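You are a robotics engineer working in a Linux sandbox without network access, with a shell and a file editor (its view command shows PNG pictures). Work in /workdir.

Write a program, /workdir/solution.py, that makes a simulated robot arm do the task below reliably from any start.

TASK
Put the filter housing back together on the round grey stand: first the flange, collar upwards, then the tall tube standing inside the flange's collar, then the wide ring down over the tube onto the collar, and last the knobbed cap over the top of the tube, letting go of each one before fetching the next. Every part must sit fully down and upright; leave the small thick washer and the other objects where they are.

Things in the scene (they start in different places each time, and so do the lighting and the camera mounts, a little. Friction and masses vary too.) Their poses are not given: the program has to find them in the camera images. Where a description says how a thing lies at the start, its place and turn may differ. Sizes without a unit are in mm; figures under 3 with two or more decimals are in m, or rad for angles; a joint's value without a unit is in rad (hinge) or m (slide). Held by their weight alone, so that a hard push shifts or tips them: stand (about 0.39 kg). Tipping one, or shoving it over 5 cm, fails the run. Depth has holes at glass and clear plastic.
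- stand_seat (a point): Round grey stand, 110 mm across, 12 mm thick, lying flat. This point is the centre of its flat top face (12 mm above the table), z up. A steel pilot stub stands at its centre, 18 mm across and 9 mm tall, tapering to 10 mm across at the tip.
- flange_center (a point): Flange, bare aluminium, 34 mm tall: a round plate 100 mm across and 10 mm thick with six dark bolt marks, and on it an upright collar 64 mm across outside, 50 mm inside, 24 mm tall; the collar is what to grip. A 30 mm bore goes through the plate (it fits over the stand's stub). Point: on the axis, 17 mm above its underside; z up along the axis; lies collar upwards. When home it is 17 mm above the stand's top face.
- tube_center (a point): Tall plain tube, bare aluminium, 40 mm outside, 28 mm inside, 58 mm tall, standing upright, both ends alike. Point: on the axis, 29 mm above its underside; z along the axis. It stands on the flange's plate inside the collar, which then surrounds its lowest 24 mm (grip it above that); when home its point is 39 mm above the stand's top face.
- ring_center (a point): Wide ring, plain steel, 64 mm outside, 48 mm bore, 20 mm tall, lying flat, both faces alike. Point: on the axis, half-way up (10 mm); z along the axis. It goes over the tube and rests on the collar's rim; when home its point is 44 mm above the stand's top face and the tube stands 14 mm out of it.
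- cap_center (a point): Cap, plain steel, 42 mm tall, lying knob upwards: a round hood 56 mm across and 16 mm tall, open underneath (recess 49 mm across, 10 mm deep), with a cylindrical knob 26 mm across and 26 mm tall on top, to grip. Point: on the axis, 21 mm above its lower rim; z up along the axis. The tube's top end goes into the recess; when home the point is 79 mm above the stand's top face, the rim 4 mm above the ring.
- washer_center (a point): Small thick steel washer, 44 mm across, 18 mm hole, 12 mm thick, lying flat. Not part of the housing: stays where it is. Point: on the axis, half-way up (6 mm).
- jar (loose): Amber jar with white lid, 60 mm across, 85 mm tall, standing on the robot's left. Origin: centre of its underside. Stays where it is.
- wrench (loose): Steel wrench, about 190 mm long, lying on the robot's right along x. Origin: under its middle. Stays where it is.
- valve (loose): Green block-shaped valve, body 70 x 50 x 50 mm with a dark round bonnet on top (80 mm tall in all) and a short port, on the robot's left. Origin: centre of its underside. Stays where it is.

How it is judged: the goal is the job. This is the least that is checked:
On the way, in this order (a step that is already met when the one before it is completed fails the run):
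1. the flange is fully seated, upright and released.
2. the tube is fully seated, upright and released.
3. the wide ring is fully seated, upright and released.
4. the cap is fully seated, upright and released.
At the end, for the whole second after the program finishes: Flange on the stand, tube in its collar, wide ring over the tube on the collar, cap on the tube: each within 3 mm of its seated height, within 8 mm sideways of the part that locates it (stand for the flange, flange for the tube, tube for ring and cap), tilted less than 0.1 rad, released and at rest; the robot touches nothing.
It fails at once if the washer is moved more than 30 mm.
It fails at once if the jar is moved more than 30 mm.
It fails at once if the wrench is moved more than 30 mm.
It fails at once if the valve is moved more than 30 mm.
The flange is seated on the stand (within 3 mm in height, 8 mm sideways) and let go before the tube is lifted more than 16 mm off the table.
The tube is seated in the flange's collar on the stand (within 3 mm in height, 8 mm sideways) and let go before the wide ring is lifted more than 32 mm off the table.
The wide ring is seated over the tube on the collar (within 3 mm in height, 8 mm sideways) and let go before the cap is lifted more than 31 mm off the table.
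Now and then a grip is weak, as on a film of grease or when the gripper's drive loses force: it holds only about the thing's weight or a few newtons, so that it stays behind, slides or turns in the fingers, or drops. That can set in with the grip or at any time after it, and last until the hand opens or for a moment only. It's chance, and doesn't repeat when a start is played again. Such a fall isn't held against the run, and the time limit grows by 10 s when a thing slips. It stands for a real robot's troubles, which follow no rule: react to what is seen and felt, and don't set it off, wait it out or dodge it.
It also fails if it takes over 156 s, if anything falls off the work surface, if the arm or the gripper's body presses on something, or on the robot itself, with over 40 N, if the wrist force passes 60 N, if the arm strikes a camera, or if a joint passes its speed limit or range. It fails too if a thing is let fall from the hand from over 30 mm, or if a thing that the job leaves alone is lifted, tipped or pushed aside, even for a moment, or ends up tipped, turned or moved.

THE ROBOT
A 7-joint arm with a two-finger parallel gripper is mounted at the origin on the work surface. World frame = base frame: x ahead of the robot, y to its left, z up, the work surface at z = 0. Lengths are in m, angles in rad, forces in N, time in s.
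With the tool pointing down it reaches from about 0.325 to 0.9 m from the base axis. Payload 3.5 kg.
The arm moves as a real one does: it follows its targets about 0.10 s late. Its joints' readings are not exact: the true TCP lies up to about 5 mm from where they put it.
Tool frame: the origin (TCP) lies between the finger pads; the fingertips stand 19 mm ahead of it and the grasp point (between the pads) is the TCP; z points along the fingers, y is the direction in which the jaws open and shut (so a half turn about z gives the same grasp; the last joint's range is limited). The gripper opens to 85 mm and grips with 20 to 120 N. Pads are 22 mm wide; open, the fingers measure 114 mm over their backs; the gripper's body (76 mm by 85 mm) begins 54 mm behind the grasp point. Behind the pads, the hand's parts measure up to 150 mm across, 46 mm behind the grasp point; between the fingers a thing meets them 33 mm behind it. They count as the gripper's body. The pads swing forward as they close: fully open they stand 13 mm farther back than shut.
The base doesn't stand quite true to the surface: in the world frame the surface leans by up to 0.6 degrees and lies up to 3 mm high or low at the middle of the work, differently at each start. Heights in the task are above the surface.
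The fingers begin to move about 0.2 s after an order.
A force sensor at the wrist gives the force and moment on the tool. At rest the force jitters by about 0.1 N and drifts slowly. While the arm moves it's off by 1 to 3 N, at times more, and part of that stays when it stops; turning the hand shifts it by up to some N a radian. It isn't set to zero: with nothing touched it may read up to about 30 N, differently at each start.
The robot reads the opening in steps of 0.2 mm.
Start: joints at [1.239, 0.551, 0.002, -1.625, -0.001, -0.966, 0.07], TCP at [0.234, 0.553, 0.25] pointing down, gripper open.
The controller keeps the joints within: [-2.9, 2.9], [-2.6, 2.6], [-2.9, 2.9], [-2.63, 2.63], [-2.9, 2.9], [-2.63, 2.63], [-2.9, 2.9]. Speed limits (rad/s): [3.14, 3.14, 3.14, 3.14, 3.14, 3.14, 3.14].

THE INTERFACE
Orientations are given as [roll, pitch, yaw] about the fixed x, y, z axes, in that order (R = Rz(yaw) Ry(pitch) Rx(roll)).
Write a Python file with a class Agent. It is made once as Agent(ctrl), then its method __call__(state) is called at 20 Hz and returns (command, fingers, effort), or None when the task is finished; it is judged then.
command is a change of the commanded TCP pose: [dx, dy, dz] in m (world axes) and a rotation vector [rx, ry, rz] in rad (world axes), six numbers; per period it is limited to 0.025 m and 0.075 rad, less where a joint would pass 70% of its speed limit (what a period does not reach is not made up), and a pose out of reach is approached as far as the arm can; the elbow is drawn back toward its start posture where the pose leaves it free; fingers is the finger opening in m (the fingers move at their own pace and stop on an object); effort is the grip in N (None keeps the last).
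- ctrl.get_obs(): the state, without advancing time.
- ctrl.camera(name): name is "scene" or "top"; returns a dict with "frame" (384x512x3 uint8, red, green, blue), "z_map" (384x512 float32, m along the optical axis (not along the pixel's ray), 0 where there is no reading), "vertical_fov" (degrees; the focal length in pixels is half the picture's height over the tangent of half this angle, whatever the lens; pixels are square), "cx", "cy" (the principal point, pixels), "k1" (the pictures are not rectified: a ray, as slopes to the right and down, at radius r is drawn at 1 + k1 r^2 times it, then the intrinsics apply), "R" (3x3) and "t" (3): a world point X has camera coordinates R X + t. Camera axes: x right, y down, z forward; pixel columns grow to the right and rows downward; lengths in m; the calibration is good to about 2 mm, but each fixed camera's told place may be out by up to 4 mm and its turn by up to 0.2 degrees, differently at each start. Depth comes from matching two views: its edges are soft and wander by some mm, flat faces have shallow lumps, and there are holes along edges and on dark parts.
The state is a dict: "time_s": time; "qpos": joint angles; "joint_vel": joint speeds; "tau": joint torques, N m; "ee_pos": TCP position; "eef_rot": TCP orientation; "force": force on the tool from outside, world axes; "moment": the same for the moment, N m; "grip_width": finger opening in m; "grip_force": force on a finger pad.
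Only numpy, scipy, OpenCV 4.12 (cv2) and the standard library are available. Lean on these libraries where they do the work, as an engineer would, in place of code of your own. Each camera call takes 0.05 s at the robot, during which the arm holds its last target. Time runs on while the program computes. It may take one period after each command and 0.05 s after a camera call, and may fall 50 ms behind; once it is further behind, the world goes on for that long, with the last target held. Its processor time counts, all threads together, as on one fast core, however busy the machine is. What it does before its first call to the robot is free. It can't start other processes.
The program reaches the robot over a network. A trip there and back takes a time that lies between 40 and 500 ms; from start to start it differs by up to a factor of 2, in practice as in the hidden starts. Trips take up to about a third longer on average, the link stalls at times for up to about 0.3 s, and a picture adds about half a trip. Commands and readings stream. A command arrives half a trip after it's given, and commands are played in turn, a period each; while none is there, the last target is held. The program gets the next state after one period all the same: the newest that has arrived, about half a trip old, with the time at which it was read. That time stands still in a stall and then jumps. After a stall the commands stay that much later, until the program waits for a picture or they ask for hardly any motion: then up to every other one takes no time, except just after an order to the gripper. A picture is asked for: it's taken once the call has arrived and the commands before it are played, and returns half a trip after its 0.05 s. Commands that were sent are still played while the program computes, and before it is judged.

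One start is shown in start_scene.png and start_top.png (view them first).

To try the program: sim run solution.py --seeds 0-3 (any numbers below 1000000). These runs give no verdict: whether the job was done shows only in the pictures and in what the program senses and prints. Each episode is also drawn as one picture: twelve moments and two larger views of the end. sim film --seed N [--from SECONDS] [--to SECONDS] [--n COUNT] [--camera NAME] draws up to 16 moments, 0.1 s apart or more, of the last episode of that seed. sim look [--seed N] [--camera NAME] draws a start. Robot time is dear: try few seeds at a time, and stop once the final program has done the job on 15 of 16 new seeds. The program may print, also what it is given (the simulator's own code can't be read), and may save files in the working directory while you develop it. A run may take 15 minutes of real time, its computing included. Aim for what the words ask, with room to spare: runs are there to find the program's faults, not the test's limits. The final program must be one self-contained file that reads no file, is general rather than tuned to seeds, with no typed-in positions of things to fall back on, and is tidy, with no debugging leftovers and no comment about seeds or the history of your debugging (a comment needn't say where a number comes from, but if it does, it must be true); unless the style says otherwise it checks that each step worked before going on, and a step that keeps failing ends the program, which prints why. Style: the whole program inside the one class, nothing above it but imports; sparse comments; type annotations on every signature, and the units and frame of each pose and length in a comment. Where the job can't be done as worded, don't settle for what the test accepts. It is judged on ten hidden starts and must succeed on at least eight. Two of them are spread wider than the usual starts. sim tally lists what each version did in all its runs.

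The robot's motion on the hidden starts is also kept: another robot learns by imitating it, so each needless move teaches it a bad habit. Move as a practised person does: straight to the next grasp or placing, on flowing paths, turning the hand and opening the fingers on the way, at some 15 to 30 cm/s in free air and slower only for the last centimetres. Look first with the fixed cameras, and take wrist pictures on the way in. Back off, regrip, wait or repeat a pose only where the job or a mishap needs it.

View /workdir/start_scene.png

View /workdir/start_top.png

```bash
cd /workdir; ls -la; sim --help; sim run --help; sim look --help; sim film --help; python3 -V; nproc
```

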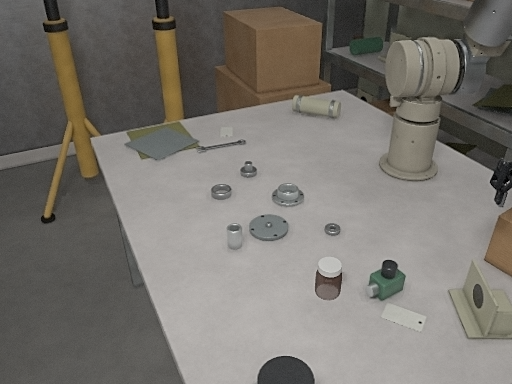

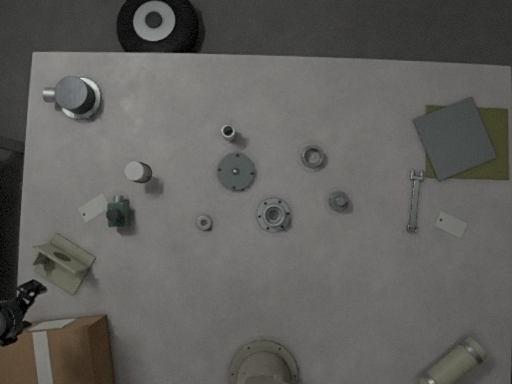

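```text
total 500
drwxr-xr-x  3 agent agent   4096 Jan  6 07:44 .
drwxr-xr-x 23 root  root    4096 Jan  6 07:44 ..
drwxr-xr-x  2 agent agent   4096 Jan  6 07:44 pics
-rw-r--r--  1 agent agent 257726 Jan  1  1970 start_scene.png
-rw-r--r--  1 agent agent 239501 Jan  1  1970 start_top.png
usage: sim [-h] {run,look,film,tally} ...

positional arguments:
  {run,look,film,tally}

options:
  -h, --help            show this help message and exit
usage: sim run [-h] [--seeds SEEDS] [--film] program

positional arguments:
  program

options:
  -h, --help     show this help message and exit
  --seeds SEEDS
  --film
usage: sim look [-h] [--seed SEED] [--camera CAMERA]

options:
  -h, --help       show this help message and exit
  --seed SEED
  --camera CAMERA
usage: sim film [-h] [--seed SEED] [--from START] [--to STOP] [--n N]
                [--camera CAMERA]

options:
  -h, --help       show this help message and exit
  --seed SEED
  --from START
  --to STOP
  --n N
  --camera CAMERA
Python 3.13.15
4
```

```bash
cd /workdir; mkdir -p data; cat > grab.py <<'E'
import numpy as np, pickle, time, os
class Agent:
    def __init__(s, ctrl):
        s.c=ctrl
    def __call__(s, st):
        print(st)
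        d={'st':st}
        for n in ('top','scene'):
            d[n]=[]
            for i in range(3):
                d[n].append(s.c.camera(n)); print(s.c.get_obs()['time_s'])
        k=len(os.listdir('/workdir/data'))
        pickle.dump(d,open(f'/workdir/data/g{k}_{int(time.time()*1000)%100000}.pkl','wb'))
        print({k:v for k,v in d['top'][0].items() if k not in('frame','z_map')})
        print({k:v for k,v in d['scene'][0].items() if k not in('frame','z_map')})
        return None
E
time sim run grab.py --seeds 0-3; ls data pics; python3 -c "import matplotlib"; python3 -c "import cv2,scipy;print(scipy.__version__)"
```

```text
seed 0: ran (2.68 s)
  peaks (forces smoothed over 0.04 s; joint_speed as a share of its limit): {'wrist_N': 0.17, 'joint_speed': 0.0}
  printed:
    {'time_s': 0.0, 'qpos': array([ 1.23883442e+00,  5.51422489e-01,  3.30370164e-03, -1.62456569e+00,
            9.30374303e-05, -9.65574132e-01,  7.03087468e-02]), 'joint_vel': array([-0.00345579, -0.00084462, -0.00299441,  0.00050777,  0.00024851,
            0.00132283,  0.00047492]), 'tau': array([-2.87373810e-01, -6.98921249e+01, -5.83324891e+00,  1.87853003e+01,
           -1.22983881e+00, -1.00788347e-01,  4.23143979e-03]), 'ee_pos': array([0.23247415, 0.55321853, 0.25010093]), 'eef_rot': array([-3.13978747e+00,  9.37365856e-05,  1.17163439e+00]), 'force': array([  5.51974688,  10.80195677, -18.10558882]), 'moment': array([ 0.25878692, -0.32640396, -0.11705779]), 'grip_force': 0.0, 'grip_width': 0.08537700000000001}
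    0.1667
    0.3917
    0.6083
    0.8417
    1.075
    1.325
    {'vertical_fov': 50.90690196136665, 'cx': 261.03843701071474, 'cy': 184.38048739079895, 'k1': -0.070245798899052, 'R': array([[-0.00593076, -0.99997705, -0.00327366],
           [-0.9969992 ,  0.00616572, -0.07716589],
           [ 0.07718431,  0.00280618, -0.99701289]]), 't': array([0.02794343, 0.56039823, 1.14945073])}
    {'vertical_fov': 46.24341909441087, 'cx': 268.7393050070313, 'cy': 193.6813950937039, 'k1': -0.05908145220122028, 'R': array([[-0.89283204,  0.45028267,  0.00982166],
           [ 0.24898336,  0.51162766, -0.82234082],
           [-0.37531085, -0.7317668 , -0.56891046]]), 't': array([ 0.46696681, -0.12141493,  1.54623651])}
seed 1: ran (2.42 s)
  peaks (forces smoothed over 0.04 s; joint_speed as a share of its limit): {'wrist_N': 0.15, 'joint_speed': 0.0}
  printed:
    {'time_s': 0.0, 'qpos': array([ 1.23895994e+00,  5.51426870e-01,  3.31517611e-03, -1.62457104e+00,
            1.28337855e-04, -9.65533460e-01,  7.02984526e-02]), 'joint_vel': array([-3.84859609e-03, -9.55990073e-05, -1.76024784e-04,  1.66656403e-03,
            4.01512822e-04,  6.10817213e-04,  2.80327709e-05]), 'tau': array([-8.90979762e-01, -6.93423714e+01, -5.88151454e+00,  1.89161101e+01,
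           -1.25504401e+00, -3.94826046e-02,  4.12308728e-03]), 'ee_pos': array([0.23239308, 0.55326216, 0.25009379]), 'eef_rot': array([-3.13975034e+00,  6.53193058e-05,  1.17175982e+00]), 'force': array([  1.6619122 , -10.16021191,  -4.66505811]), 'moment': array([-0.11016966,  0.03612104, -0.12827263]), 'grip_force': 0.0, 'grip_width': 0.08537700000000001}
    0.1333
    0.325
    0.5167
    0.6917
    0.8833
    1.0667
    {'vertical_fov': 50.90690196136665, 'cx': 261.03843701071474, 'cy': 184.38048739079895, 'k1': -0.070245798899052, 'R': array([[-2.02055783e-02, -9.99795757e-01, -4.23079487e-04],
           [-9.96693520e-01,  2.01761896e-02, -7.87079947e-02],
           [ 7.87004553e-02, -1.16865997e-03, -9.96897624e-01]]), 't': array([0.0482615 , 0.55787158, 1.16970222])}
    {'vertical_fov': 46.24341909441087, 'cx': 268.7393050070313, 'cy': 193.6813950937039, 'k1': -0.05908145220122028, 'R': array([[-0.88594811,  0.46360476,  0.01290601],
           [ 0.24714658,  0.49547835, -0.8327183 ],
           [-0.39244682, -0.73455553, -0.55354644]]), 't': array([ 0.45998181, -0.12973236,  1.51793509])}
seed 2: ran (2.4 s)
  peaks (forces smoothed over 0.04 s; joint_speed as a share of its limit): {'wrist_N': 0.24, 'joint_speed': 0.0}
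  printed:
    {'time_s': 0.0, 'qpos': array([ 1.23879089e+00,  5.60275538e-01,  3.24316103e-03, -1.62456561e+00,
            5.26330689e-05, -9.65514395e-01,  7.03019949e-02]), 'joint_vel': array([-1.30153706e-03,  3.90010929e-04, -3.78460315e-04,  2.58784777e-04,
           -8.14282198e-05,  6.59284548e-04,  8.94276798e-05]), 'tau': array([-1.45558926e-01, -6.67308962e+01, -5.78913243e+00,  1.87412529e+01,
           -1.21040834e+00, -1.32191615e-01, -7.69576815e-04]), 'ee_pos': array([0.23226597, 0.55239851, 0.24481067]), 'eef_rot': array([-3.14044277,  0.00886261,  1.17156627]), 'force': array([ -0.41097169,  -3.98481192, -15.5011056 ]), 'moment': array([ 0.14636656,  0.20805164, -0.05818799]), 'grip_force': 0.0, 'grip_width': 0.08537700000000001}
    0.225
    0.3917
    0.5833
    0.725
    0.9083
    1.0667
    {'vertical_fov': 50.90690196136665, 'cx': 261.03843701071474, 'cy': 184.38048739079895, 'k1': -0.070245798899052, 'R': array([[ 0.01487459, -0.99969919,  0.01950069],
           [-0.99640459, -0.01644678, -0.08311078],
           [ 0.08340651, -0.01819433, -0.9963495 ]]), 't': array([0.01667753, 0.56229613, 1.16966535])}
    {'vertical_fov': 46.24341909441087, 'cx': 268.7393050070313, 'cy': 193.6813950937039, 'k1': -0.05908145220122028, 'R': array([[-0.88585912,  0.46346076, -0.02139498],
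           [ 0.27519799,  0.4877689 , -0.82846096],
           [-0.37352334, -0.73978755, -0.559638  ]]), 't': array([ 0.48546716, -0.13794229,  1.54724245])}
seed 3: ran (2.63 s)
  peaks (forces smoothed over 0.04 s; joint_speed as a share of its limit): {'wrist_N': 0.18, 'joint_speed': 0.0}
  printed:
    {'time_s': 0.0, 'qpos': array([ 1.23868816e+00,  5.51426755e-01,  3.25169801e-03, -1.62456710e+00,
            5.48743051e-05, -9.65486908e-01,  7.03034949e-02]), 'joint_vel': array([-1.87076570e-03,  8.37605802e-04, -1.35214035e-03, -3.41751804e-04,
           -4.03672582e-06, -8.86770438e-04, -3.70849115e-04]), 'tau': array([ 4.68815427e-01, -6.99378481e+01, -5.59647825e+00,  1.87693799e+01,
           -1.18830795e+00, -7.57416179e-02,  5.12555047e-03]), 'ee_pos': array([0.23259884, 0.55319178, 0.2501042 ]), 'eef_rot': array([-3.13984025e+00,  8.31466946e-06,  1.17147063e+00]), 'force': array([ 5.05674652, -0.10126335,  0.3141607 ]), 'moment': array([-0.00067436, -0.06836126, -0.03745438]), 'grip_force': 0.0, 'grip_width': 0.08537700000000001}
    0.1667
    0.3667
    0.625
    0.8417
    1.0583
    1.2833
    {'vertical_fov': 50.90690196136665, 'cx': 261.03843701071474, 'cy': 184.38048739079895, 'k1': -0.070245798899052, 'R': array([[ 0.02344305, -0.99964541, -0.0126287 ],
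           [-0.99779129, -0.02261049, -0.06246041],
           [ 0.06215272,  0.01406507, -0.99796754]]), 't': array([0.03955513, 0.54121652, 1.17872791])}
    {'vertical_fov': 46.24341909441087, 'cx': 268.7393050070313, 'cy': 193.6813950937039, 'k1': -0.05908145220122028, 'R': array([[-0.88801607,  0.45960708, -0.01374035],
           [ 0.26975411,  0.4965321 , -0.82503854],
           [-0.37237103, -0.736354  , -0.56490938]]), 't': array([ 0.48480836, -0.1355277 ,  1.534091  ])}
4 run
data:
g0_40395.pkl
g1_40500.pkl
g2_40552.pkl
g3_40649.pkl

pics:
1.16.1

real	0m6.465s
user	0m0.032s
sys	0m0.004s
Traceback (most recent call last):
  File "<string>", line 1, in <module>
    import matplotlib
ModuleNotFoundError: No module named 'matplotlib'
```

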